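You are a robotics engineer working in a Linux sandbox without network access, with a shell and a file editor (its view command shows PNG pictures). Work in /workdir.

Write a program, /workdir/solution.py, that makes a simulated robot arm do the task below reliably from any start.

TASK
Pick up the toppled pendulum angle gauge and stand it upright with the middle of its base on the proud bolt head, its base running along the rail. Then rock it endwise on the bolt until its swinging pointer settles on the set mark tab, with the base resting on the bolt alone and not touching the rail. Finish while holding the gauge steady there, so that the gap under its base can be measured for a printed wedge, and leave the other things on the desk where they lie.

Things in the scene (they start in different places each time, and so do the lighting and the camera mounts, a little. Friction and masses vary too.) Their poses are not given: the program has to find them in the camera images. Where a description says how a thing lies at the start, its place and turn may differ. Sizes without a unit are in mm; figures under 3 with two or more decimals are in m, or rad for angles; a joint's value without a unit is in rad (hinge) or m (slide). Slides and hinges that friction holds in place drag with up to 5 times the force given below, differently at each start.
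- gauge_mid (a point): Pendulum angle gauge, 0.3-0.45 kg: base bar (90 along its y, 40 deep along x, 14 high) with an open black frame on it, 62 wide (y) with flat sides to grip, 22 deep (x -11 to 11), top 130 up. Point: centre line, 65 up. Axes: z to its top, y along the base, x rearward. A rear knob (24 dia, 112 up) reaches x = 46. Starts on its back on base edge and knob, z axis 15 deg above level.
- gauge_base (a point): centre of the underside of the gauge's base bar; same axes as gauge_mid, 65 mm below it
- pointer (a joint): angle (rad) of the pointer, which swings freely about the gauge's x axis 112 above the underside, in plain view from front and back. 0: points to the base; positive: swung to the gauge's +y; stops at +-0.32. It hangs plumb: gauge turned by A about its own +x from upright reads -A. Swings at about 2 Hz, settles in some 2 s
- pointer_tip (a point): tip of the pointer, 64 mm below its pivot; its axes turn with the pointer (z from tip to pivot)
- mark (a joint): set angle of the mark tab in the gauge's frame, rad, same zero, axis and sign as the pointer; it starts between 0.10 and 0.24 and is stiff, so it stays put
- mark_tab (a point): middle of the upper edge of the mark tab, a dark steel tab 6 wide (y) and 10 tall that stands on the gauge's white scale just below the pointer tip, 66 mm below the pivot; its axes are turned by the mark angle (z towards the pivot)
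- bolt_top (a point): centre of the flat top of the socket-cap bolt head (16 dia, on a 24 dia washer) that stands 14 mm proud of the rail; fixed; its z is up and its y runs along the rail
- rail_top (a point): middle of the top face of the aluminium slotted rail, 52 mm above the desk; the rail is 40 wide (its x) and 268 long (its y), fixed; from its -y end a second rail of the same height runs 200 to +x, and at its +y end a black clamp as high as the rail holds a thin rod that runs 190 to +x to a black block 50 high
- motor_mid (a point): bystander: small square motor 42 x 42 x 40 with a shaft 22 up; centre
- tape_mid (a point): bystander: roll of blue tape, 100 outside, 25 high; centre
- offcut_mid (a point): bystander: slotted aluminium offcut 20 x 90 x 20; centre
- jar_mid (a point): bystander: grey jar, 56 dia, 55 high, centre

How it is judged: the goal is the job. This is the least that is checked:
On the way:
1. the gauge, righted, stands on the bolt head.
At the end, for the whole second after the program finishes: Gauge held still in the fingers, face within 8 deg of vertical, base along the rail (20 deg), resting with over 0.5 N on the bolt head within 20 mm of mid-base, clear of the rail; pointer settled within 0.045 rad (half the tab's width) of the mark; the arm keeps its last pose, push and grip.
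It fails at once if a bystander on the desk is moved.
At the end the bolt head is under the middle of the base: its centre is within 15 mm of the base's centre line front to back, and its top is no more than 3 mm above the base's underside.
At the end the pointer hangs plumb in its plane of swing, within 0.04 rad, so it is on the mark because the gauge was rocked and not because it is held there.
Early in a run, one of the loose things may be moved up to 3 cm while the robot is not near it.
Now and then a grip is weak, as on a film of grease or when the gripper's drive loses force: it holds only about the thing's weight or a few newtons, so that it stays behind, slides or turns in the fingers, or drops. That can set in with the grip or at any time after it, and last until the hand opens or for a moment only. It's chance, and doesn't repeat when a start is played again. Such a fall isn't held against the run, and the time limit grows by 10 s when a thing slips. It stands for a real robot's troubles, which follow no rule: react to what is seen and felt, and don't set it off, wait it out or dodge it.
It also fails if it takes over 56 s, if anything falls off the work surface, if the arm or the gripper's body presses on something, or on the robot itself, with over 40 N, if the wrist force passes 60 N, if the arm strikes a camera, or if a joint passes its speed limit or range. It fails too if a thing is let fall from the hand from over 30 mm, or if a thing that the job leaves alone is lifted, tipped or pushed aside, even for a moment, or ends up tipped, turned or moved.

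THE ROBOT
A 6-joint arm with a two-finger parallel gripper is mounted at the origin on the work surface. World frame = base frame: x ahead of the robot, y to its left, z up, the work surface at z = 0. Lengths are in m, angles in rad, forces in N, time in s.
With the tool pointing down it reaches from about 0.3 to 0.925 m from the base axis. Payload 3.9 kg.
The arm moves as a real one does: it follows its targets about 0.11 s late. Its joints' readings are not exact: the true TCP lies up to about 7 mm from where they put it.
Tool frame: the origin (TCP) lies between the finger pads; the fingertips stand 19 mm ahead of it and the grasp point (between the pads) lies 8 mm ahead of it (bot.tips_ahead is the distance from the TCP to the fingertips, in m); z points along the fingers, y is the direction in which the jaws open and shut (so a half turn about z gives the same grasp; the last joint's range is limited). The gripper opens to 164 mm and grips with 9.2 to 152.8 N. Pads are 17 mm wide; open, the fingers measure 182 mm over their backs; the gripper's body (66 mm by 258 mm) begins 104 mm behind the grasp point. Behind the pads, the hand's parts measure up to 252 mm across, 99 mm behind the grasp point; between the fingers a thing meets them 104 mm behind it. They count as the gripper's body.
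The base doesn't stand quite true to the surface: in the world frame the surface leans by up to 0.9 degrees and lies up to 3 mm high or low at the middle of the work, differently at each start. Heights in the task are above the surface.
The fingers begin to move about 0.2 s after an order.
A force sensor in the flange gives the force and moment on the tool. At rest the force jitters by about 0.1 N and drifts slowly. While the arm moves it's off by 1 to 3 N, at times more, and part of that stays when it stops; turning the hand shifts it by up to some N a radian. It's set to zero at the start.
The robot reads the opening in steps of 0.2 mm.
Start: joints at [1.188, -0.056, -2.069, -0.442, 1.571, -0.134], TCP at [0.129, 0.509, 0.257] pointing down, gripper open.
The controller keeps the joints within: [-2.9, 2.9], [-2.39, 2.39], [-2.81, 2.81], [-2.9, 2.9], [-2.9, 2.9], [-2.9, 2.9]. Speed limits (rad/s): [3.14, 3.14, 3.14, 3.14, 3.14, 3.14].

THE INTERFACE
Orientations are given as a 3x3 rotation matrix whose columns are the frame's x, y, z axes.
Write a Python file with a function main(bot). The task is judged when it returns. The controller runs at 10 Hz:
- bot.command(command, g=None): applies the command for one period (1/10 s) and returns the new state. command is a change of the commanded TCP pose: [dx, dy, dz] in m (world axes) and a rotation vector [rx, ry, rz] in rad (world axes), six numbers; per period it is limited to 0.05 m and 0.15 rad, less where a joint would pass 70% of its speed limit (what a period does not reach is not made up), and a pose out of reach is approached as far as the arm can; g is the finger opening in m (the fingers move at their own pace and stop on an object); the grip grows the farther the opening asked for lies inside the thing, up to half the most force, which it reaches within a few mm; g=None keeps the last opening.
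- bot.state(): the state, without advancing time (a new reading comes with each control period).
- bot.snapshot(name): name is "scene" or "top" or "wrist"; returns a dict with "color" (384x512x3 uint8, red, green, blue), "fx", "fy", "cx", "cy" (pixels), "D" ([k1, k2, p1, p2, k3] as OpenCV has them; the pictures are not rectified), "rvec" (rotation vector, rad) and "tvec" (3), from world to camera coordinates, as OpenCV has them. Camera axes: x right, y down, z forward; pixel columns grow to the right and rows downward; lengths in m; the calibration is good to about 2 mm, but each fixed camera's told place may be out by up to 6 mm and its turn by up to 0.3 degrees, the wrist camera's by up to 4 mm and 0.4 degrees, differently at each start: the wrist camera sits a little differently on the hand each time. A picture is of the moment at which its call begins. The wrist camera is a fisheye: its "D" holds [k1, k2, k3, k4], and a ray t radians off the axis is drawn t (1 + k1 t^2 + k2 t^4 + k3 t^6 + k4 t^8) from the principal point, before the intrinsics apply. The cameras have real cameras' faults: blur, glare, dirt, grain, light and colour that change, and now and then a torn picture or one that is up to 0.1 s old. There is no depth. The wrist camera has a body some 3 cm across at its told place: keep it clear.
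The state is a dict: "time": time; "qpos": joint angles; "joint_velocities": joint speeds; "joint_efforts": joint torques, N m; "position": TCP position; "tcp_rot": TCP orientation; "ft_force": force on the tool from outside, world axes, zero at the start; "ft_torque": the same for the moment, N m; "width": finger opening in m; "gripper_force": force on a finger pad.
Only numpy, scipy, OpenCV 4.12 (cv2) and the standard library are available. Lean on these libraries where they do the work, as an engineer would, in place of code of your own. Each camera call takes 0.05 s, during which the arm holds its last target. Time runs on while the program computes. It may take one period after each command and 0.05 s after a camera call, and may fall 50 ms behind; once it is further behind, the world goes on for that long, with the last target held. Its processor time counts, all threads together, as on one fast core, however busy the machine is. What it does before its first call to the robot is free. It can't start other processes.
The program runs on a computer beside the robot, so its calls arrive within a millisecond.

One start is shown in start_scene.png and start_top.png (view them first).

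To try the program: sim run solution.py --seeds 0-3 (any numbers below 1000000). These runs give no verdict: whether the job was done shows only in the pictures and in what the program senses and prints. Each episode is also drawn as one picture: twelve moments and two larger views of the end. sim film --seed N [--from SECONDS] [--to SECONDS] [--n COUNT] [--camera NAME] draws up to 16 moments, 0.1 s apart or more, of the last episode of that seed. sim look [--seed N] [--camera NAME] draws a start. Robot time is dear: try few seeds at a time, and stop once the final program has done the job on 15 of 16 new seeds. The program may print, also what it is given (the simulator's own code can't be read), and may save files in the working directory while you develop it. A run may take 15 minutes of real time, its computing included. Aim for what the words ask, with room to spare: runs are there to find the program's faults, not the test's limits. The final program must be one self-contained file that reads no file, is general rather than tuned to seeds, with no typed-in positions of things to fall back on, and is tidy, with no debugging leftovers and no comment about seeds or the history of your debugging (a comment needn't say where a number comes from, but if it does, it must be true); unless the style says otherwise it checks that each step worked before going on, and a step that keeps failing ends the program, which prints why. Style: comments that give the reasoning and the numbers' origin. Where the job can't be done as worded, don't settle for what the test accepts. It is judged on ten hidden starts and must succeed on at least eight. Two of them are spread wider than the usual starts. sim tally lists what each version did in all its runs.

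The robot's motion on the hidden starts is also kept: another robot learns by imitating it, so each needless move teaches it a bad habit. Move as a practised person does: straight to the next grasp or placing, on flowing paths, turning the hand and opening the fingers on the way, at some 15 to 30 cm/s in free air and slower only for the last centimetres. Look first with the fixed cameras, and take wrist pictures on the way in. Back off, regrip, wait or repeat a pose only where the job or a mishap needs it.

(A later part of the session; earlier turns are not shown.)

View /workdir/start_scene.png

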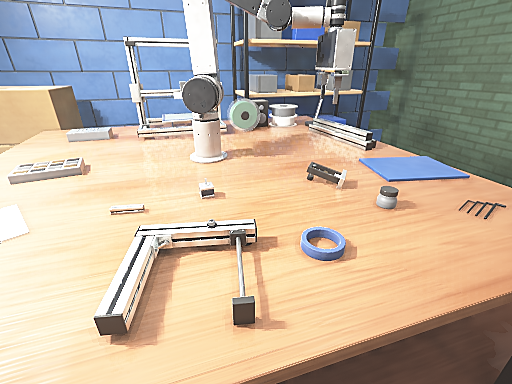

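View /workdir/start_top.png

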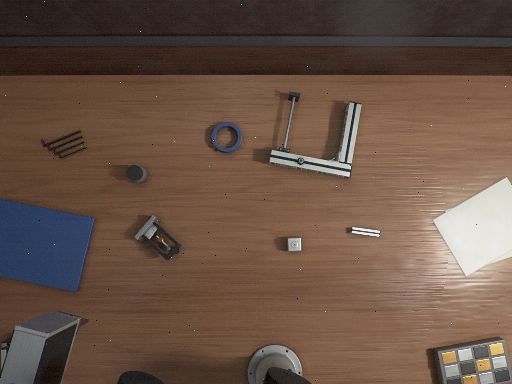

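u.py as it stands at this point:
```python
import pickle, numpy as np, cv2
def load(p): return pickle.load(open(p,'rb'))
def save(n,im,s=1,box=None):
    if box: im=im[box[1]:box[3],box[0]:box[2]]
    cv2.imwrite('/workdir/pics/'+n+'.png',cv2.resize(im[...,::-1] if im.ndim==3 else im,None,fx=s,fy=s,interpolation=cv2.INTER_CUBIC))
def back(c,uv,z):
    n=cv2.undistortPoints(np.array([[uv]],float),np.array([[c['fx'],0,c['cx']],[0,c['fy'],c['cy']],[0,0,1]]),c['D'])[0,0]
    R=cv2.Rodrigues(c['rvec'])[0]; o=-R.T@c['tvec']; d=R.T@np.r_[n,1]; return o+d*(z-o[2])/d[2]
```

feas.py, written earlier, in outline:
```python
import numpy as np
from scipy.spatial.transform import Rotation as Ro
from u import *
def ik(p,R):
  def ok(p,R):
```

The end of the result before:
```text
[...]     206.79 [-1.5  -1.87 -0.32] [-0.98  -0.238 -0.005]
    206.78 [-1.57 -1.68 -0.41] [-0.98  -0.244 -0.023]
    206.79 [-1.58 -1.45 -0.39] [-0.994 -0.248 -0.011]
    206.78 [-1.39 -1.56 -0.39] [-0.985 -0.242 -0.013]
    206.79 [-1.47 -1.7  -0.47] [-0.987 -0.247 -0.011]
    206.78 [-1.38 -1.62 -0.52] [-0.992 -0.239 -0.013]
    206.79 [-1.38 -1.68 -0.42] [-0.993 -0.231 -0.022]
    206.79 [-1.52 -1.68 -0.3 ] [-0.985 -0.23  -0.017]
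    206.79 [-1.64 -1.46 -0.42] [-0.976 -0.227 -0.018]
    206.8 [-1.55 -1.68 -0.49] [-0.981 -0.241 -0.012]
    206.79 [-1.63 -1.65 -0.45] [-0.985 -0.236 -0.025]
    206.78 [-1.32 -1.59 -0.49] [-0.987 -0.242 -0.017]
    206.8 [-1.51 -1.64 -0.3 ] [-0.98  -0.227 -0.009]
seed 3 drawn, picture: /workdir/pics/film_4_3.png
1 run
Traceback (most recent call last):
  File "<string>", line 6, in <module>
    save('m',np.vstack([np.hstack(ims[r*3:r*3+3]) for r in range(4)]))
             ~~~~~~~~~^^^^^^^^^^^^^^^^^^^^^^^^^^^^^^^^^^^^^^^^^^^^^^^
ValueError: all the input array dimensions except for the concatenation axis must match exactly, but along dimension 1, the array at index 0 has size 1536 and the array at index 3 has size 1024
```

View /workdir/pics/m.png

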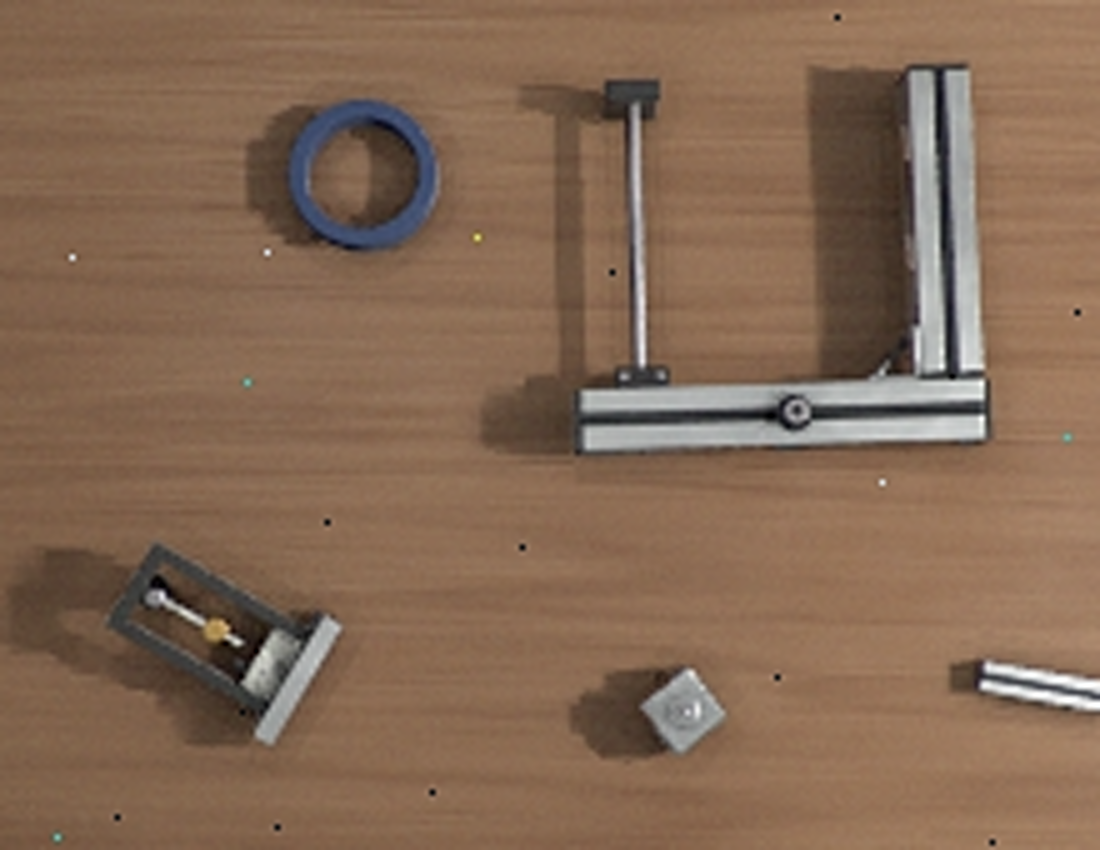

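```bash
cd /workdir; python3 -c "
from u import *
from feas import ik
log,p=load('d/ex2.pkl')
ims=[q['wrist']['color'] for q in p[:9]]
ims=[i[:260] for i in ims]
save('m',np.vstack([np.hstack(ims[r*3:r*3+3]) for r in range(3)]))
np.set_printoptions(precision=3,suppress=True,linewidth=200)
for s in log[:150:3]+log[-8:]: print(round(s['time'],2),s['qpos'],s['position'],s.get('cmd'),s['ft_force'].round(1),round(s['width'],4))
"
```

View /workdir/pics/m.png

View /workdir/pics/film_4_3.png

```text
0.15 [ 1.188 -0.057 -2.07  -0.441  1.571 -0.136] [0.129 0.508 0.257] [0.13  0.508 0.257] [-0.5  0.1 -0.1] 0.164
0.45 [ 1.159 -0.066 -2.081 -0.443  1.578 -0.249] [0.14  0.501 0.256] [0.147 0.496 0.255] [-1.3  0.3 -0.4] 0.1406
0.75 [ 1.083 -0.087 -2.105 -0.441  1.596 -0.542] [0.168 0.482 0.254] [0.18  0.473 0.252] [-1.   0.7 -0. ] 0.0962
1.05 [ 0.97  -0.102 -2.118 -0.419  1.617 -0.975] [0.21  0.454 0.249] [0.225 0.442 0.247] [-1.3  1.1 -1.6] 0.0901
1.35 [ 0.841 -0.097 -2.108 -0.376  1.626 -1.495] [0.259 0.418 0.244] [0.277 0.406 0.241] [-1.7 -0.3  1. ] 0.0901
1.65 [ 0.715 -0.064 -2.069 -0.327  1.615 -2.045] [0.313 0.381 0.238] [0.331 0.368 0.235] [-2.7  0.2  0.2] 0.0901
1.95 [ 0.606 -0.012 -2.018 -0.294  1.58  -2.575] [0.367 0.344 0.232] [0.385 0.331 0.23 ] [-1.3 -2.  -0.2] 0.0901
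2.25 [ 0.606  0.054 -1.957 -0.28   1.518 -2.894] [0.395 0.341 0.227] [0.433 0.298 0.225] [ 0.  -1.7  0.1] 0.0901
2.55 [ 0.757  0.11  -1.908 -0.271  1.432 -2.897] [0.369 0.391 0.222] [0.47  0.272 0.221] [-2.4 -0.9  0.1] 0.0901
2.85 [ 0.857  0.135 -1.893 -0.271  1.372 -2.897] [0.345 0.419 0.219] [0.492 0.257 0.218] [-1.4 -0.9 -0.3] 0.0901
3.15 [ 0.894  0.142 -1.891 -0.274  1.35  -2.897] [0.335 0.429 0.218] None [-1.8 -1.2 -0.4] 0.0901
3.55 [ 0.895  0.144 -1.889 -0.274  1.348 -2.897] [0.336 0.43  0.218] [0.497 0.254 0.216] [-1.9 -1.4  0.6] 0.0901
3.85 [ 0.901  0.21  -1.824 -0.203  1.34  -2.897] [0.338 0.434 0.202] [0.501 0.26  0.192] [-2.5 -1.8  0.5] 0.0901
4.15 [ 0.912  0.358 -1.674 -0.051  1.323 -2.88 ] [0.343 0.443 0.168] [0.506 0.269 0.156] [-1.4 -1.4 -0.4] 0.0901
4.45 [ 0.921  0.515 -1.507  0.112  1.31  -2.862] [0.347 0.451 0.134] [0.51  0.277 0.126] [-2.2 -0.9  0.2] 0.0901
4.75 [ 0.924  0.589 -1.423  0.189  1.305 -2.852] [0.349 0.454 0.119] None [-1.7 -0.9 -0.4] 0.0901
5.1 [ 0.924  0.59  -1.421  0.191  1.305 -2.849] [0.35  0.455 0.119] [0.511 0.277 0.116] [-1.8 -0.8  1.3] 0.0901
5.4 [ 0.923  0.584 -1.485  0.134  1.304 -2.849] [0.343 0.445 0.102] [0.503 0.263 0.094] [-1.5 -0.6  0.7] 0.0901
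5.7 [ 0.92   0.579 -1.565  0.059  1.302 -2.851] [0.336 0.432 0.08 ] [0.497 0.254 0.078] [-2.1 -0.9 -0.3] 0.0901
6.0 [ 0.919  0.578 -1.575  0.049  1.302 -2.852] [0.335 0.43  0.078] None [-1.8 -0.9  0.1] 0.0901
6.35 [ 0.918  0.578 -1.6    0.024  1.302 -2.853] [0.333 0.426 0.071] [0.493 0.246 0.065] [-1.7  0.2  0. ] 0.0901
6.65 [ 0.916  0.578 -1.665 -0.043  1.3   -2.855] [0.326 0.414 0.052] [0.486 0.235 0.047] [-1.7 -0.5 -0.1] 0.0901
6.95 [ 0.915  0.581 -1.686 -0.066  1.3   -2.856] [0.324 0.41  0.045] None [-2.1 -0.7 -0.1] 0.0901
7.35 [ 0.915  0.581 -1.686 -0.066  1.3   -2.856] [0.324 0.41  0.045] None [-2.1 -1.  -0. ] 0.0901
7.65 [ 0.915  0.581 -1.686 -0.066  1.3   -2.856] [0.324 0.41  0.045] None [-1.9 -1.1  0.1] 0.0533
7.95 [ 0.915  0.581 -1.686 -0.066  1.3   -2.856] [0.324 0.41  0.045] None [-2.1 -1.   0. ] 0.0501
8.3 [ 0.915  0.567 -1.679 -0.042  1.3   -2.856] [0.323 0.409 0.054] [0.486 0.234 0.064] [-2.3 -1.  -0.5] 0.0499
8.6 [ 0.915  0.516 -1.64   0.045  1.3   -2.856] [0.324 0.41  0.091] [0.486 0.234 0.105] [-1.6 -0.8 -0.4] 0.0499
8.9 [ 0.915  0.464 -1.585  0.152  1.3   -2.856] [0.324 0.41  0.134] [0.486 0.234 0.146] [-1.6 -1.4 -0.6] 0.0499
9.2 [ 0.915  0.435 -1.542  0.223  1.3   -2.856] [0.324 0.41  0.162] [0.486 0.234 0.165] [-1.9 -1.1  0.3] 0.0499
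9.5 [ 0.915  0.433 -1.538  0.231  1.3   -2.856] [0.324 0.41  0.165] None [-2.  -1.1 -0.5] 0.0499
9.85 [ 0.913  0.411 -1.57   0.198  1.298 -2.894] [0.324 0.408 0.166] [0.491 0.224 0.167] [ 0.8 -2.6 -0.3] 0.0499
10.15 [ 0.982  0.343 -1.664  0.117  1.307 -2.897] [0.286 0.421 0.17 ] [0.506 0.197 0.171] [-0.7 -1.2 -0.6] 0.0499
10.45 [ 1.102  0.219 -1.831 -0.03   1.332 -2.897] [0.218 0.436 0.175] [0.528 0.159 0.177] [-1.7 -1.1 -0.9] 0.0499
10.75 [ 1.26   0.039 -2.065 -0.242  1.376 -2.897] [0.125 0.438 0.182] [0.553 0.115 0.185] [-0.7  0.3 -1.4] 0.0499
11.05 [ 1.438 -0.177 -2.337 -0.5    1.433 -2.897] [0.025 0.418 0.19 ] [0.579 0.071 0.192] [-2.2 -0.5  0.1] 0.0501
11.35 [ 1.615 -0.393 -2.606 -0.771  1.487 -2.897] [-0.063  0.378  0.197] [0.602 0.03  0.199] [-2.1 -1.  -0.1] 0.0501
11.65 [ 1.768 -0.579 -2.803 -0.967  1.524 -2.897] [-0.125  0.333  0.208] [ 0.619 -0.001  0.204] [-0.6 -3.8 -4.2] 0.0501
11.95 [ 1.87  -0.778 -2.812 -0.876  1.54  -2.897] [-0.159  0.307  0.243] [ 0.629 -0.017  0.207] [-0.7 -1.7 -0.8] 0.0501
12.25 [ 1.893 -0.825 -2.812 -0.848  1.542 -2.897] [-0.166  0.3    0.251] None [-0.9 -1.6 -1. ] 0.0501
12.7 [ 1.901 -0.849 -2.812 -0.821  1.541 -2.897] [-0.166  0.295  0.25 ] [ 0.629 -0.03   0.203] [-1.4 -0.1 -0.8] 0.0501
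13.0 [ 1.958 -1.025 -2.812 -0.637  1.517 -2.845] [-0.166  0.262  0.247] [ 0.629 -0.066  0.191] [-1.4 -1.4 -0.7] 0.0501
13.3 [ 2.008 -1.15  -2.812 -0.507  1.497 -2.798] [-0.166  0.239  0.243] None [-1.5 -2.3 -1. ] 0.0501
13.65 [ 2.011 -1.156 -2.812 -0.5    1.495 -2.792] [-0.166  0.238  0.242] [ 0.629 -0.08   0.186] [-0.8 -0.7 -0.8] 0.0501
13.95 [ 2.061 -1.253 -2.812 -0.399  1.475 -2.745] [-0.166  0.22   0.238] [ 0.629 -0.107  0.177] [-1.5 -0.9 -0.3] 0.0501
14.25 [ 2.177 -1.414 -2.812 -0.224  1.429 -2.638] [-0.166  0.186  0.226] [ 0.629 -0.139  0.165] [-1.6 -1.7 -1.1] 0.0501
14.55 [ 2.257 -1.488 -2.808 -0.135  1.399 -2.564] [-0.166  0.169  0.219] None [-1.6 -1.8 -0.9] 0.0501
14.85 [ 2.259 -1.489 -2.807 -0.133  1.398 -2.561] [-0.165  0.168  0.219] None [-1.9 -1.3 -0.8] 0.0501
15.3 [ 2.259 -1.49  -2.807 -0.133  1.398 -2.561] [-0.165  0.168  0.22 ] None [-1.7 -1.5 -0.8] 0.0501
15.6 [ 2.259 -1.493 -2.811 -0.133  1.398 -2.561] [-0.165  0.168  0.218] None [-1.3 -1.4 -1.1] 0.0501
23.2 [ 2.241 -1.578 -2.799 -0.029  1.408 -2.576] [-0.157  0.159  0.212] None [-1.  -1.5 -0.9] 0.0501
23.3 [ 2.242 -1.577 -2.798 -0.029  1.408 -2.576] [-0.157  0.159  0.213] [ 0.629 -0.148  0.138] [-0.8 -1.5 -1.5] 0.0501
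23.4 [ 2.249 -1.583 -2.799 -0.03   1.402 -2.57 ] [-0.157  0.16   0.214] [ 0.629 -0.148  0.138] [-0.9 -1.8 -0.7] 0.0501
23.5 [ 2.267 -1.596 -2.805 -0.03   1.388 -2.556] [-0.157  0.16   0.214] [ 0.629 -0.148  0.138] [-1.  -1.7 -1.9] 0.0501
23.6 [ 2.293 -1.617 -2.81  -0.025  1.367 -2.536] [-0.156  0.159  0.215] [ 0.629 -0.148  0.138] [-1.2 -1.6 -1.5] 0.0501
23.7 [ 2.326 -1.644 -2.811 -0.01   1.34  -2.511] [-0.155  0.158  0.217] [ 0.629 -0.148  0.138] [-1.6 -1.5 -1. ] 0.0501
23.8 [ 2.366 -1.671 -2.811  0.008  1.31  -2.481] [-0.154  0.156  0.219] [ 0.629 -0.148  0.138] [-1.3 -1.2 -1.2] 0.0501
23.9 [ 2.409 -1.696 -2.811  0.025  1.276 -2.447] [-0.152  0.154  0.221] [ 0.629 -0.148  0.138] [-1.  -1.3 -0.7] 0.0501
```

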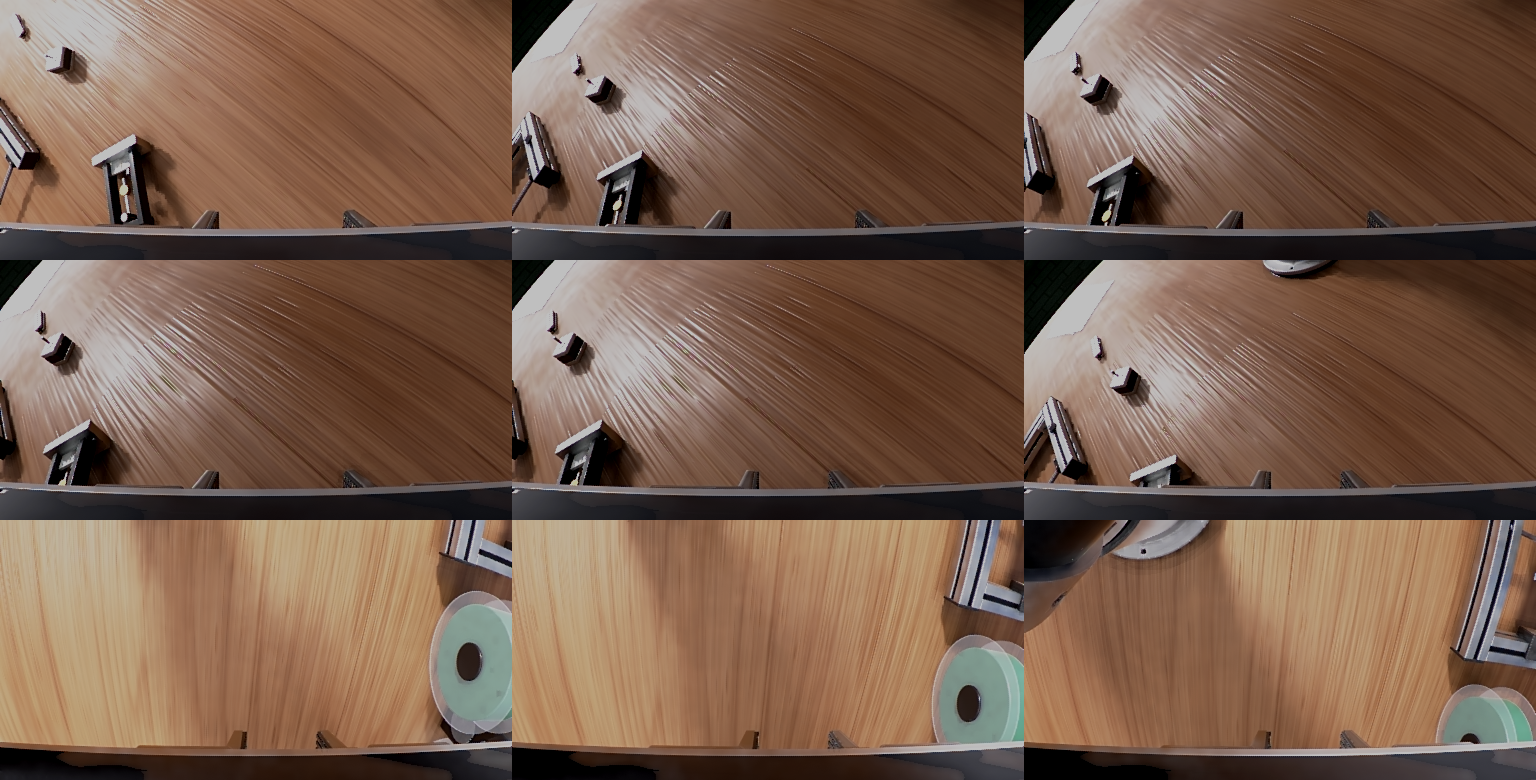

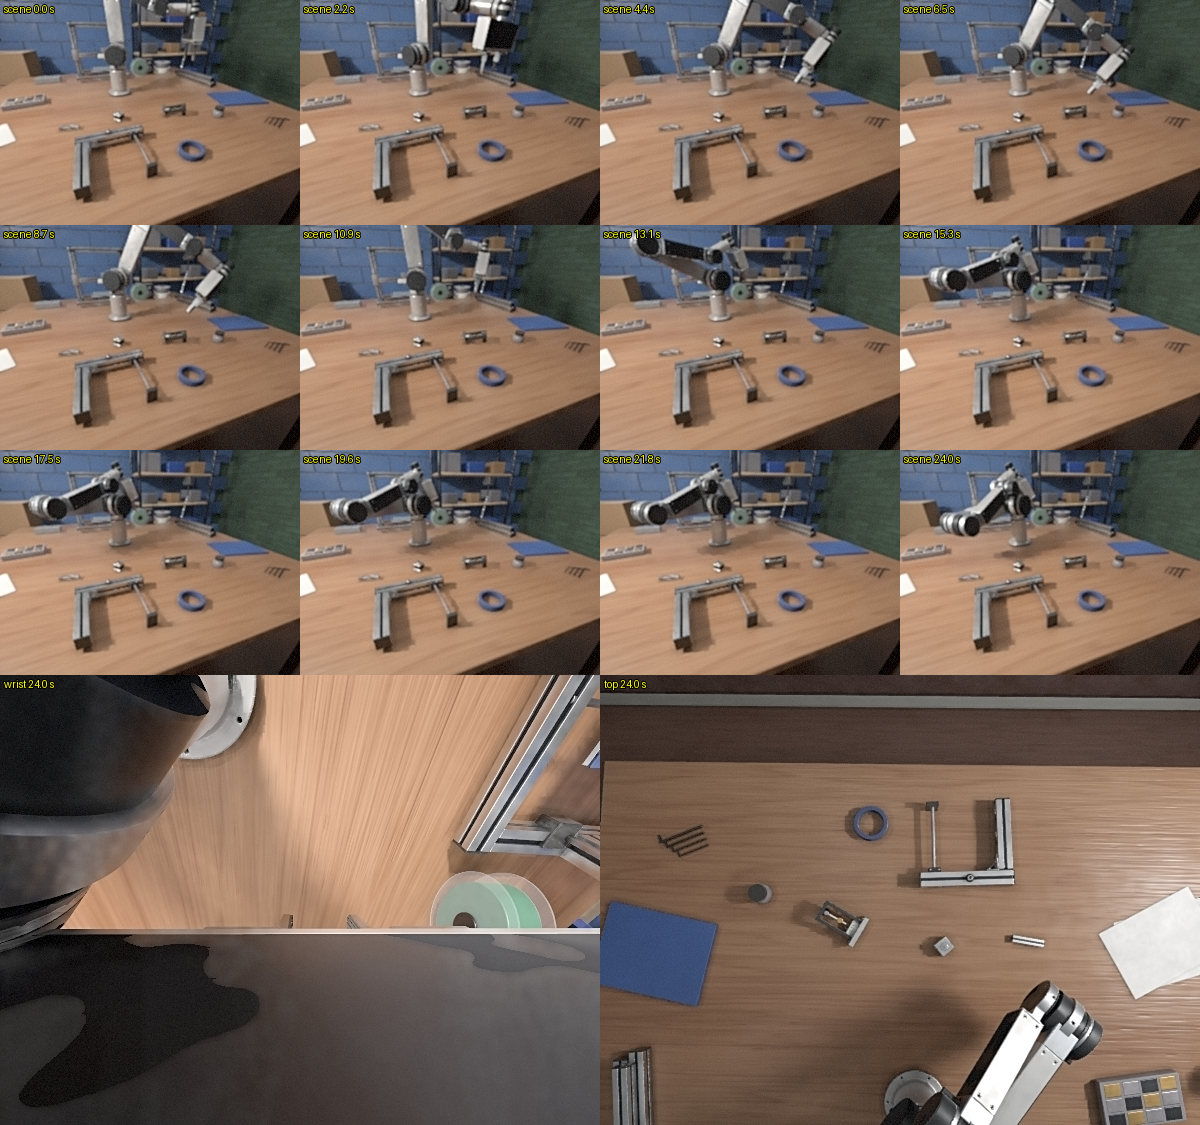

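```bash
cd /workdir; cat > p1.py <<'E'
import cv2
import numpy as np
from scipy.spatial.transform import Rotation

cv2.setNumThreads(1)
MM = 1e-3
UP = np.array([0.0, 0.0, 1.0])


def frame(axes="Z", angles=0.0, at=(0, 0, 0)):
    """A 4x4 pose from intrinsic Euler angles and a position."""
    pose = np.eye(4)
    pose[:3, :3] = Rotation.from_euler(axes, angles).as_matrix()
    pose[:3, 3] = at
    return pose


def shift(x, y, z):
    return frame(at=(x, y, z))


def apply(pose, points):
    return np.asarray(points) @ pose[:3, :3].T + pose[:3, 3]


inv = np.linalg.inv


def wrap(angle):
    return (angle + np.pi) % (2 * np.pi) - np.pi


def box(x0, x1, y0, y1, z0, z1):
    return MM * np.array([(x, y, z) for x in (x0, x1) for y in (y0, y1) for z in (z0, z1)], float)


def drum(x0, x1, z, radius):
    """A cylinder along x."""
    turn = np.linspace(0, 2 * np.pi, 10, endpoint=False)
    return MM * np.array([(x, radius * np.cos(a), z + radius * np.sin(a)) for x in (x0, x1) for a in turn])


DARK, BRIGHT, BRASS = (-1.0, 0.8), (0.7, 1.0), (0.6, -0.3)
BASE = box(-20, 20, -45, 45, 0, 14)
POSTS = [box(-11, 11, 23, 31, 14, 130), box(-11, 11, -31, -23, 14, 130)]
BEAM = box(-11, 11, -23, 23, 121, 130)
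SCALE = box(-4, 4, -23, 23, 14, 36)
KNOB = drum(28, 46, 112, 12)
GAUGE_PARTS = [(BASE, BRIGHT), (SCALE, BRIGHT), (POSTS[0], DARK), (POSTS[1], DARK), (BEAM, DARK), (KNOB, DARK),
               (drum(-13, -9, 112, 6), BRIGHT), (box(-1, 1, -2.5, 2.5, 48, 108), BRIGHT), (drum(-5, 5, 70, 8), BRASS)]
RAIL_PARTS = [(box(-20, 20, -130, 130, -1, 0), BRIGHT), (box(22, 218, -132, -92, -1, 0), BRIGHT),
              (box(-4, 4, -130, 130, 1, 1), DARK), (box(22, 218, -116, -108, 1, 1), DARK),
              (box(-20, 20, 130, 134, 1, 1), DARK), (box(-20, 20, -134, -130, 1, 1), DARK)]
RAIL_HEIGHT, BOLT_HEIGHT = 52 * MM, 14 * MM
RESTS = {
    "back": frame("Y", np.radians(75), (0, 0, 20 * MM * np.sin(np.radians(75)))),
    "upright": frame(),
    "face": frame("Y", np.radians(-94.4), (0, 0, 21 * MM)),
}


class View:
    """One picture with its camera model."""

    def __init__(self, shot):
        self.image = shot["color"]
        self.K = np.array([[shot["fx"], 0, shot["cx"]], [0, shot["fy"], shot["cy"]], [0, 0, 1]])
        self.D, self.rvec, self.tvec = (np.asarray(shot[k], float) for k in ("D", "rvec", "tvec"))
        self.on_wrist = len(self.D) == 4
        self.R = cv2.Rodrigues(self.rvec)[0]
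        self.eye = -self.R.T @ self.tvec

    def project(self, points):
        flat = np.ascontiguousarray(points, float).reshape(-1, 1, 3)
        model = cv2.fisheye if self.on_wrist else cv2
        pixels = model.projectPoints(flat, self.rvec, self.tvec, self.K, self.D)[0]
        return pixels.reshape(np.shape(points)[:-1] + (2,))


class DeskMap:
    CELL = 3 * MM
    CORNER = np.array([0.15, -0.60])
    SHAPE = (270, 400)

    def __init__(self, view):
        self.eye = view.eye
        rows, cols = self.SHAPE
        cells = np.mgrid[:rows // 5, :cols // 5].transpose(1, 2, 0) * 5 + 2
        ground = np.dstack([self.CORNER + self.CELL * cells, np.zeros(cells.shape[:2])])
        pixels = cv2.resize(view.project(ground).astype(np.float32), (cols, rows))
        image = cv2.remap(view.image, pixels, None, cv2.INTER_LINEAR, borderMode=cv2.BORDER_REPLICATE)
        wood = cv2.resize(cv2.medianBlur(cv2.resize(image, None, fx=.25, fy=.25, interpolation=cv2.INTER_AREA), 15),
                          (cols, rows))
        image, wood = (np.log(a.astype(np.float32) + 10) for a in (image, wood))
        light = np.tanh(2 * (image - wood).mean(axis=2))
        tint, wood_tint = (cv2.GaussianBlur(a[..., 0] - a[..., 2], (0, 0), 0.7) for a in (image, wood))
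        grey = np.clip((wood_tint - tint) / np.maximum(wood_tint, 0.2), -0.3, 1)
        self.cues = np.dstack([light, grey])

    def sketch(self, parts, pose, half):
        fine = 3
        canvas = np.zeros(((2 * half + 1) * fine,) * 2 + (2,), np.float32)
        placed = [(apply(pose, corners), shade) for corners, shade in parts]
        ...
E
echo
```

```bash
cd /workdir; python3 - <<'E'
s=open('p1.py').read()
s=s[:s.index('    def sketch')]
s+='''    def sketch(self, parts, pose, cell):
        fine = 3
        placed = sorted(((apply(pose, corners), shade) for corners, shade in parts), key=lambda p: p[0][:, 2].mean())
        flat = [(self.eye[:2] + (p[:, :2] - self.eye[:2]) * self.eye[2] / (self.eye[2] - p[:, 2:]) - pose[:2, 3]) / cell
                for p, _ in placed]
        low = np.floor(np.vstack(flat).min(axis=0)).astype(int) - 2
        size = np.ceil(np.vstack(flat).max(axis=0)).astype(int) + 3 - low
        canvas = np.zeros((size[0] * fine, size[1] * fine, 3), np.float32)
        for outline, (_, shade) in zip(flat, placed):
            hull = cv2.convexHull(np.rint(((outline - low) * fine + 1)[:, ::-1]).astype(np.int32))
            cv2.fillConvexPoly(canvas, hull, shade + (1,))
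        canvas = cv2.resize(canvas, (size[1], size[0]), interpolation=cv2.INTER_AREA)
        return canvas[..., :2].copy(), cv2.dilate(canvas[..., 2], np.ones((3, 3))), -low

    def match(self, parts, pose, coarse):
        step = 2 if coarse else 1
        cell = self.CELL * step
        template, support, anchor = self.sketch(parts, pose, cell)
        corner = self.CORNER + (cell - self.CELL) / 2
        if coarse:
            cues = cv2.resize(self.cues, None, fx=0.5, fy=0.5, interpolation=cv2.INTER_AREA)
        else:
            first = np.maximum(np.rint((pose[:2, 3] - corner) / cell).astype(int) - anchor - 6, 0)
            first = np.minimum(first, np.subtract(self.SHAPE, support.shape))
            last = first + support.shape + 12
            cues, corner = self.cues[first[0]:last[0], first[1]:last[1]], corner + first * cell
        own = (template ** 2).sum()
        energy = cv2.matchTemplate(cues[..., 0] ** 2 + cues[..., 1] ** 2, support, cv2.TM_CCORR)
        score = cv2.matchTemplate(cues, template, cv2.TM_CCORR) / np.sqrt(own * (energy + 0.05 * own))
        peak = np.unravel_index(score.argmax(), score.shape)
        found = pose.copy()
        found[:2, 3] = corner + (peak + anchor) * cell
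        return score[peak], found

    def find(self, parts, rest, headings):
        middle = shift(*(self.eye * [1, 1, 0]))
        turns = np.linspace(0, 2 * np.pi, headings, endpoint=False)
        rough = sorted((self.match(parts, middle @ frame("Z", a) @ rest, True) for a in turns), key=lambda m: -m[0])
        gap = turns[1]
        best = max((self.match(parts, turned(pose, a), False) for _, pose in rough[:5] for a in (-gap / 3, 0, gap / 3)),
                   key=lambda m: m[0])
        return max((self.match(parts, turned(best[1], a), False) for a in np.linspace(-gap / 3, gap / 3, 7)),
                   key=lambda m: m[0])


def turned(pose, angle):
    out = frame("Z", angle) @ pose
    out[:3, 3] = pose[:3, 3]
    return out


def find_bolt(view, rail):
    along = np.arange(-125, 125.5) * MM
    across = np.array([-10, -8, -6, 6, 8, 10]) * MM
    grid = np.stack(np.broadcast_arrays(across[:, None], along, 0.003), axis=-1)
    strip = cv2.remap(view.image, view.project(apply(rail, grid)).astype(np.float32), None, cv2.INTER_LINEAR)
    light = np.log(strip.mean(axis=(0, 2)) + 10)
    dip = gaussian_filter1d(light, 16) - gaussian_filter1d(light, 6)
    best = 20 + dip[20:-20].argmax()
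    return dip[best], rail @ shift(0, along[best], BOLT_HEIGHT)
'''
s=s.replace('from scipy.spatial','from scipy.ndimage import gaussian_filter1d\nfrom scipy.spatial')
open('p1.py','w').write(s)
E
cat > t1.py <<'E'
from p1 import *; from u import load,save; import time
c=load('d/g0.pkl')['top']; ims=[]
for i in [1]+list(range(3,27)):
    c['color']=cv2.imread('pics/look_%d.png'%i)[...,::-1].copy()
    t=time.process_time(); v=View(c); m=DeskMap(v); sr,r=m.find(RAIL_PARTS,shift(0,0,RAIL_HEIGHT),48); sb,b=find_bolt(v,r)
    t1=time.process_time()
    res={k:m.find(GAUGE_PARTS,RESTS[k],24) for k in RESTS}; t2=time.process_time()
    g=res['back'][1]
    print(i,'%.2f %.2f'%(sr,sb),{k:round(float(x[0]),2) for k,x in res.items()},g[:2,3].round(2),b[:2,3].round(2),'%.2f %.2f'%(t1-t,(t2-t1)/3))
    im=cv2.resize(c['color'],None,fx=2,fy=2)
    for P,ps in ((g,[BASE]+POSTS),(r,[p[0] for p in RAIL_PARTS[:2]])):
        for p in ps: cv2.polylines(im,[cv2.convexHull((v.project(apply(P,p))*2+1).astype(np.int32))],True,(0,255,0))
    cv2.circle(im,tuple((v.project(b[None,:3,3])[0]*2+1).astype(int)),2,(255,0,0),-1)
    ims.append(im[180:520,260:760])
save('m',np.vstack([np.hstack(ims[r*4:r*4+4]) for r in range(6)]))
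E
python3 t1.py
```

View /workdir/pics/m.png

```text
1 0.90 0.21 {'back': 0.82, 'upright': 0.64, 'face': 0.83} [0.59 0.28] [ 0.48 -0.09] 0.32 0.14
3 0.90 0.23 {'back': 0.84, 'upright': 0.48, 'face': 0.78} [0.6  0.21] [ 0.6  -0.17] 0.30 0.14
4 0.91 0.30 {'back': 0.8, 'upright': 0.57, 'face': 0.78} [0.47 0.17] [ 0.65 -0.14] 0.30 0.11
5 0.90 0.26 {'back': 0.8, 'upright': 0.6, 'face': 0.82} [0.5  0.29] [ 0.52 -0.09] 0.20 0.10
6 0.88 0.25 {'back': 0.81, 'upright': 0.61, 'face': 0.77} [0.59 0.18] [ 0.53 -0.24] 0.22 0.09
7 0.91 0.25 {'back': 0.83, 'upright': 0.58, 'face': 0.84} [0.45 0.22] [ 0.53 -0.06] 0.19 0.09
8 0.90 0.22 {'back': 0.83, 'upright': 0.6, 'face': 0.77} [0.46 0.24] [ 0.65 -0.05] 0.29 0.11
9 0.90 0.26 {'back': 0.82, 'upright': 0.57, 'face': 0.81} [0.44 0.09] [ 0.58 -0.06] 0.23 0.09
10 0.89 0.20 {'back': 0.79, 'upright': 0.63, 'face': 0.82} [0.57 0.21] [ 0.52 -0.04] 0.20 0.10
11 0.90 0.23 {'back': 0.8, 'upright': 0.61, 'face': 0.81} [0.65 0.26] [ 0.66 -0.26] 0.20 0.09
12 0.81 0.16 {'back': 0.82, 'upright': 0.58, 'face': 0.82} [0.63 0.2 ] [ 0.54 -0.24] 0.18 0.09
13 0.90 0.22 {'back': 0.84, 'upright': 0.58, 'face': 0.84} [0.54 0.2 ] [ 0.61 -0.16] 0.21 0.11
14 0.89 0.16 {'back': 0.83, 'upright': 0.64, 'face': 0.79} [0.62 0.17] [ 0.66 -0.04] 0.32 0.14
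15 0.91 0.25 {'back': 0.83, 'upright': 0.57, 'face': 0.79} [0.63 0.13] [ 0.63 -0.07] 0.29 0.15
16 0.90 0.24 {'back': 0.82, 'upright': 0.6, 'face': 0.8} [0.49 0.3 ] [ 0.62 -0.27] 0.30 0.15
17 0.90 0.28 {'back': 0.81, 'upright': 0.59, 'face': 0.81} [0.49 0.34] [ 0.64 -0.27] 0.29 0.15
18 0.86 0.28 {'back': 0.77, 'upright': 0.6, 'face': 0.78} [0.54 0.23] [ 0.62 -0.26] 0.29 0.14
19 0.87 0.23 {'back': 0.81, 'upright': 0.59, 'face': 0.79} [0.58 0.08] [ 0.57 -0.18] 0.29 0.14
20 0.89 0.29 {'back': 0.83, 'upright': 0.59, 'face': 0.8} [0.58 0.22] [ 0.59 -0.15] 0.30 0.10
21 0.87 0.27 {'back': 0.81, 'upright': 0.55, 'face': 0.82} [0.54 0.19] [ 0.58 -0.22] 0.22 0.10
22 0.87 0.17 {'back': 0.82, 'upright': 0.57, 'face': 0.79} [0.54 0.19] [ 0.57 -0.05] 0.20 0.10
23 0.89 0.26 {'back': 0.85, 'upright': 0.59, 'face': 0.8} [0.56 0.2 ] [ 0.6  -0.22] 0.30 0.13
24 0.88 0.26 {'back': 0.81, 'upright': 0.61, 'face': 0.8} [0.5  0.07] [ 0.68 -0.14] 0.26 0.12
25 0.87 0.32 {'back': 0.78, 'upright': 0.6, 'face': 0.8} [0.62 0.25] [ 0.52 -0.21] 0.29 0.15
26 0.89 0.27 {'back': 0.78, 'upright': 0.6, 'face': 0.82} [0.44 0.17] [ 0.52 -0.3 ] 0.29 0.14
```

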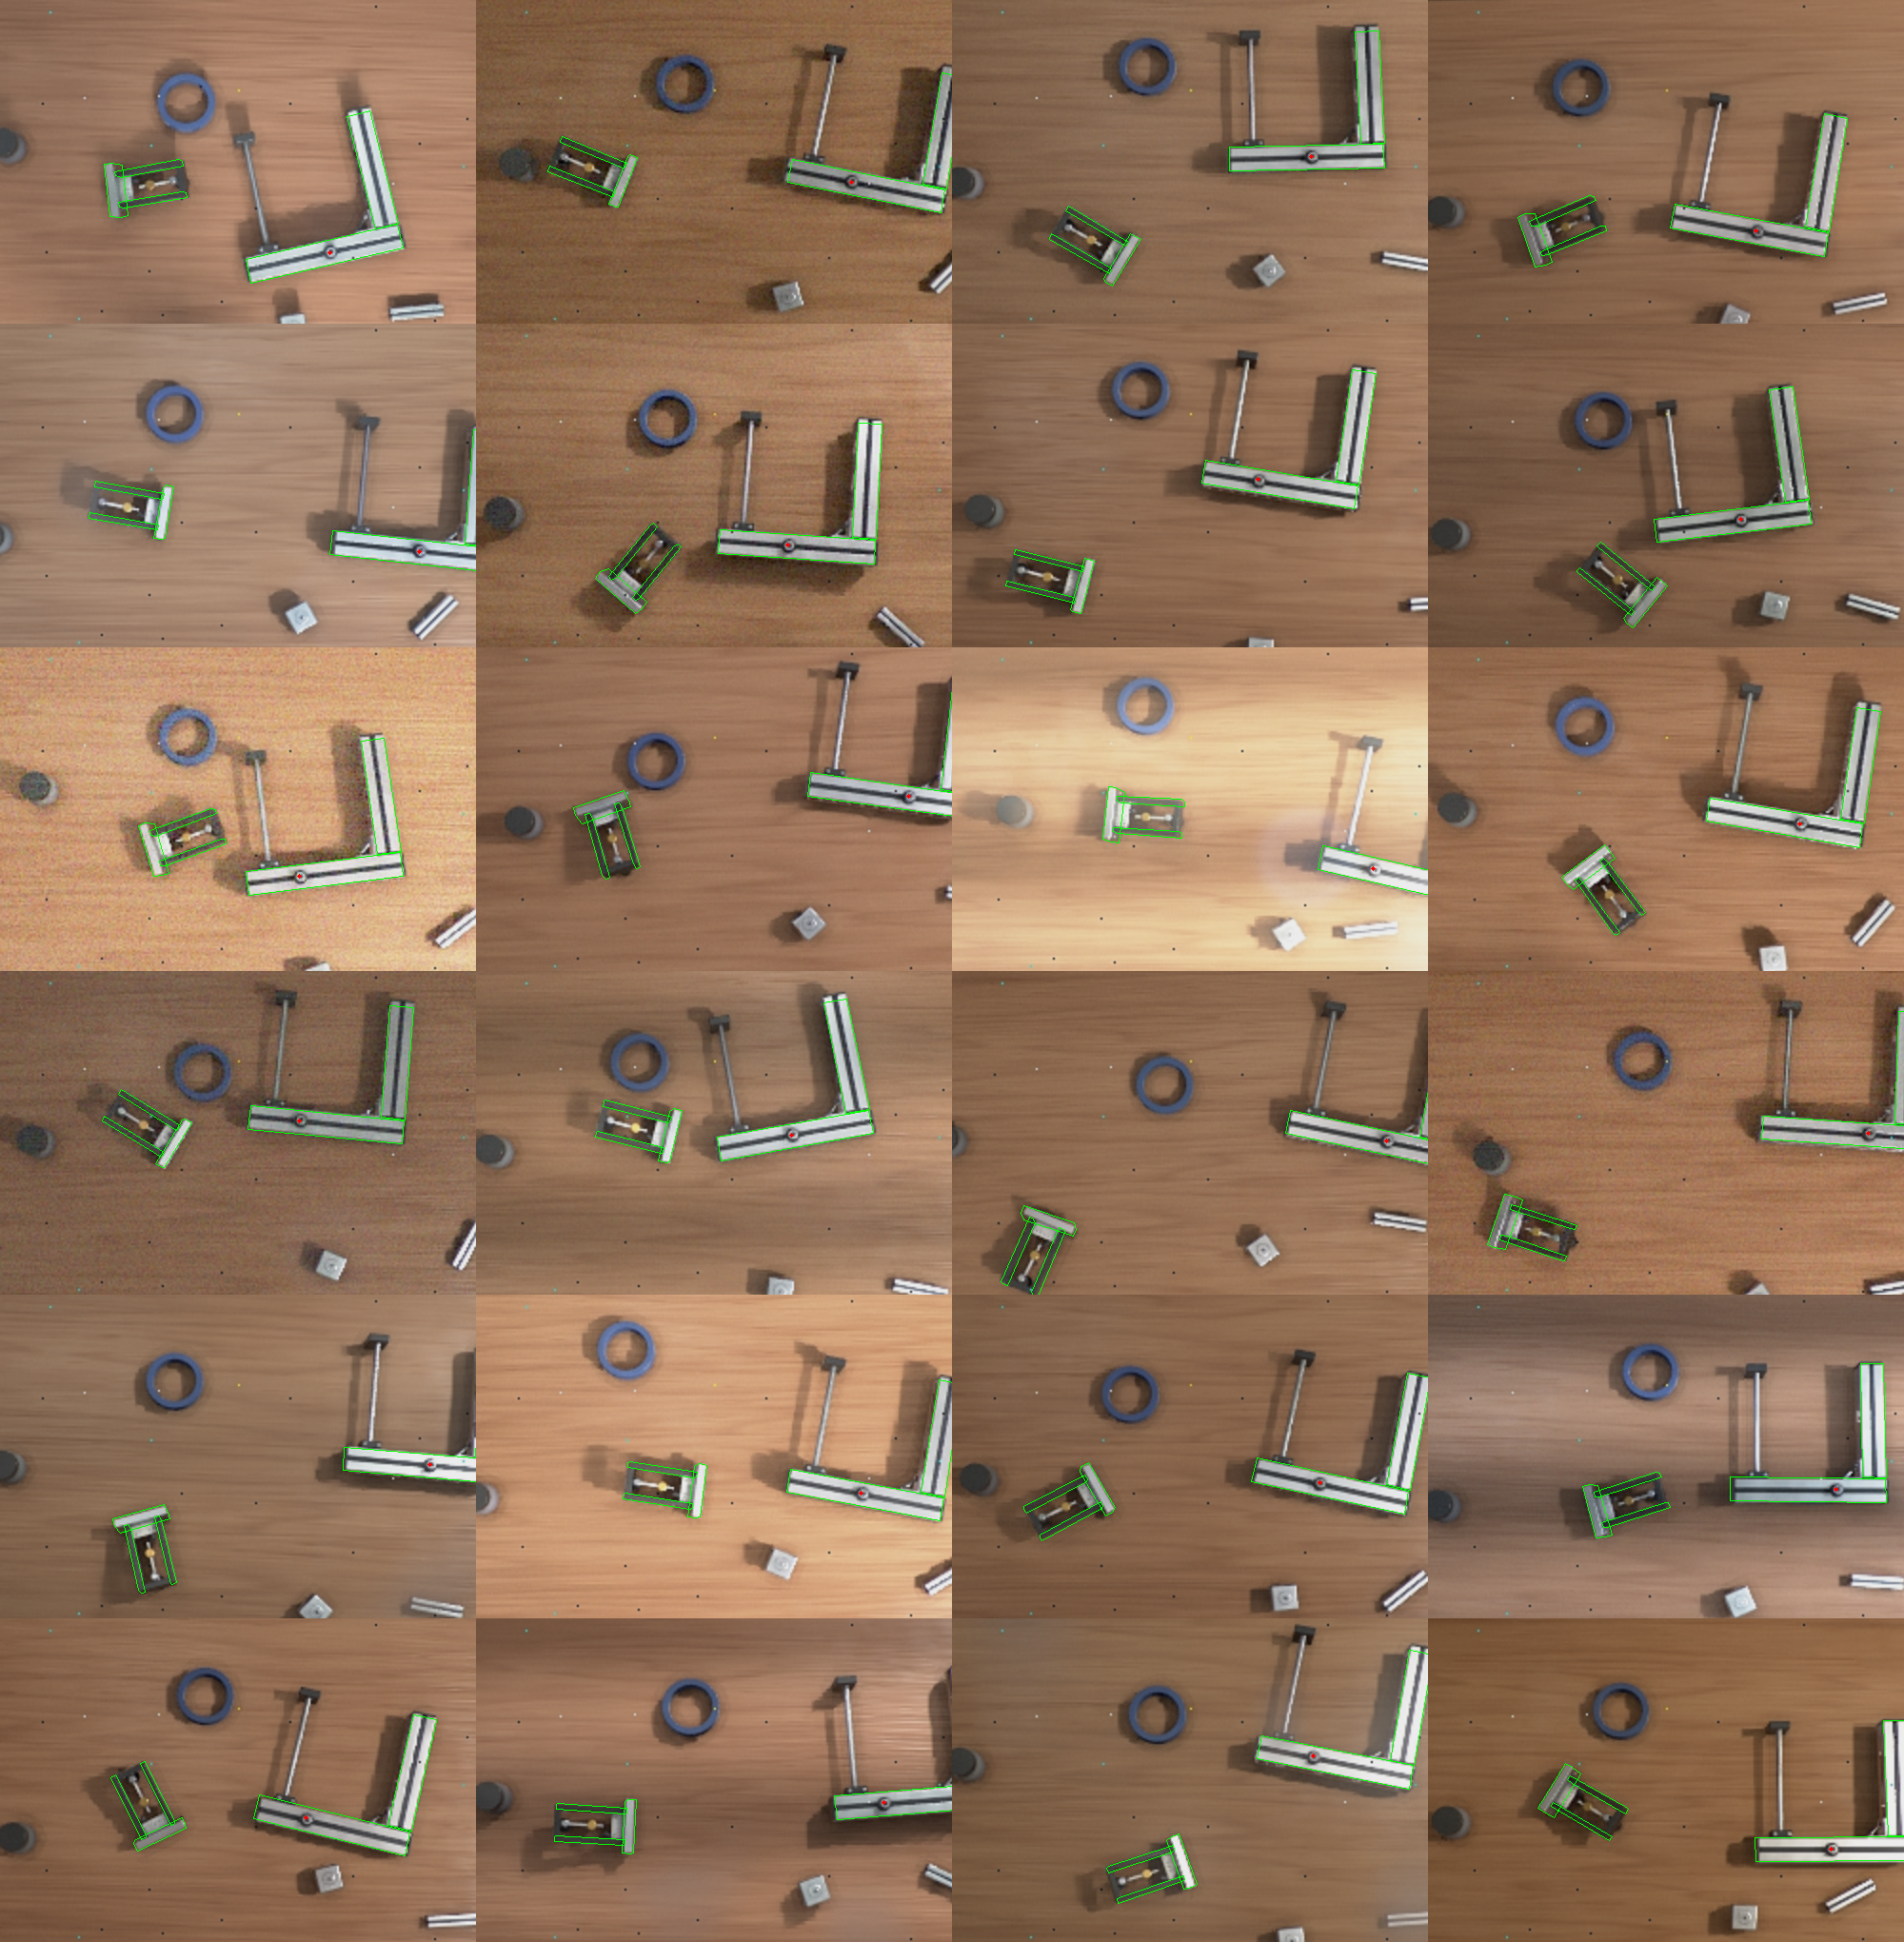

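```bash
cd /workdir; cat > p2.py <<'E'


def line(a, b, spacing=4):
    a, b = np.array(a, float), np.array(b, float)
    length = np.linalg.norm(b - a)
    count = max(round(length / spacing), 2)
    points = a + np.outer((np.arange(count) + 0.5) / count, b - a)
    return np.hstack([points * MM, np.tile((b - a) / length, (count, 1))])


def ring(centre, radius, axis, count=12):
    turn = np.linspace(0, 2 * np.pi, count, endpoint=False)
    u, v = np.delete(np.eye(3), axis, axis=0)
    c, s = np.cos(turn)[:, None], np.sin(turn)[:, None]
    return np.hstack([(centre + radius * (c * u + s * v)) * MM, c * v - s * u])


def box_edges(corners, axes=(0, 1, 2)):
    return [line(corners[i] / MM, corners[i + (4 >> axis)] / MM) for axis in axes for i in range(8) if not i & (4 >> axis)]


GAUGE_EDGES = np.vstack(
    box_edges(BASE) + box_edges(SCALE, [1])[1::2] + box_edges(box(-11, 11, -31, 31, 14, 130), [2])
    + box_edges(box(-11, 11, -23, 23, 14, 121), [2]) + box_edges(box(-11, 11, -31, 31, 130, 130), [0, 1])[::2]
    + box_edges(BEAM, [1])[::2] + [line((x, s * 23, 14), (x, s * 31, 14)) for x in (-11, 11) for s in (-1, 1)]
    + [ring((-13, 0, 112), 6, 0)])
GAUGE_SOLIDS = [BASE, SCALE, BEAM] + POSTS
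HAND_ROW = 222


def hidden(points, eye, solids):
    low, high = np.array([s.min(axis=0) for s in solids]), np.array([s.max(axis=0) for s in solids])
    ray = (eye - points)[:, None] + 1e-9
    a, b = (low + 0.2 * MM - points[:, None]) / ray, (high - 0.2 * MM - points[:, None]) / ray
    enter, leave = np.minimum(a, b).max(axis=2), np.maximum(a, b).min(axis=2)
    return (leave > np.maximum(enter, 0)).any(axis=1)


class Edges(View):
    def __init__(self, shot):
        super().__init__(shot)
        self.rows = HAND_ROW if self.on_wrist else len(self.image)
        image = cv2.GaussianBlur(np.sqrt(self.image[:self.rows].astype(np.float32) + 8), (0, 0), 0.7)
        gx, gy = cv2.Sobel(image, -1, 1, 0, scale=1 / 8), cv2.Sobel(image, -1, 0, 1, scale=1 / 8)
        mean = np.full((1, 3), 1 / 3)
        self.tensor = cv2.merge([cv2.transform(g, mean) for g in (gx * gx, gx * gy, gy * gy)])
        self.busy = cv2.blur(np.sqrt(self.tensor[..., 0] + self.tensor[..., 2]), (15, 15)) + 0.05

    def strength(self, pixels, normals):
        where = pixels.astype(np.float32)
        xx, xy, yy = np.moveaxis(cv2.remap(self.tensor, where, None, cv2.INTER_LINEAR), -1, 0)
        nx, ny = np.moveaxis(normals, -1, 0)
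        across = np.maximum(xx * nx * nx + 2 * xy * nx * ny + yy * ny * ny, 0)
        along = np.maximum(xx + yy - across, 0)
        raw = np.maximum(np.sqrt(across) - np.sqrt(along), 0)
        return raw / cv2.remap(self.busy, where, None, cv2.INTER_LINEAR, borderMode=cv2.BORDER_REPLICATE)

    def outline(self, edges, pose):
        points = apply(pose, edges[..., :3])
        pixels, ahead = self.project(np.stack([points, points + 0.2 * MM * edges[..., 3:] @ pose[:3, :3].T]))
        normals = (ahead - pixels)[..., ::-1] * [1, -1]
        return pixels, normals / (np.linalg.norm(normals, axis=-1, keepdims=True) + 1e-9)

    def inside(self, pixels):
        return ((pixels > 2) & (pixels < (self.image.shape[1] - 3, self.rows - 2))).all(axis=-1)

    def slide(self, edges, poses, reach):
        outlines = [self.outline(edges, pose) for pose in poses]
        every = np.vstack([pixels for pixels, _ in outlines])
        low = np.maximum(every.min(axis=0) - reach - 4, -reach - 4).astype(int)
        high = np.minimum(every.max(axis=0) + reach + 4, (self.image.shape[1] + reach + 4, self.rows + reach + 4))
        grid = np.stack(np.meshgrid(np.arange(low[0], high[0] + 2), np.arange(low[1], high[1] + 2)), axis=-1)
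        ...
E
echo
```

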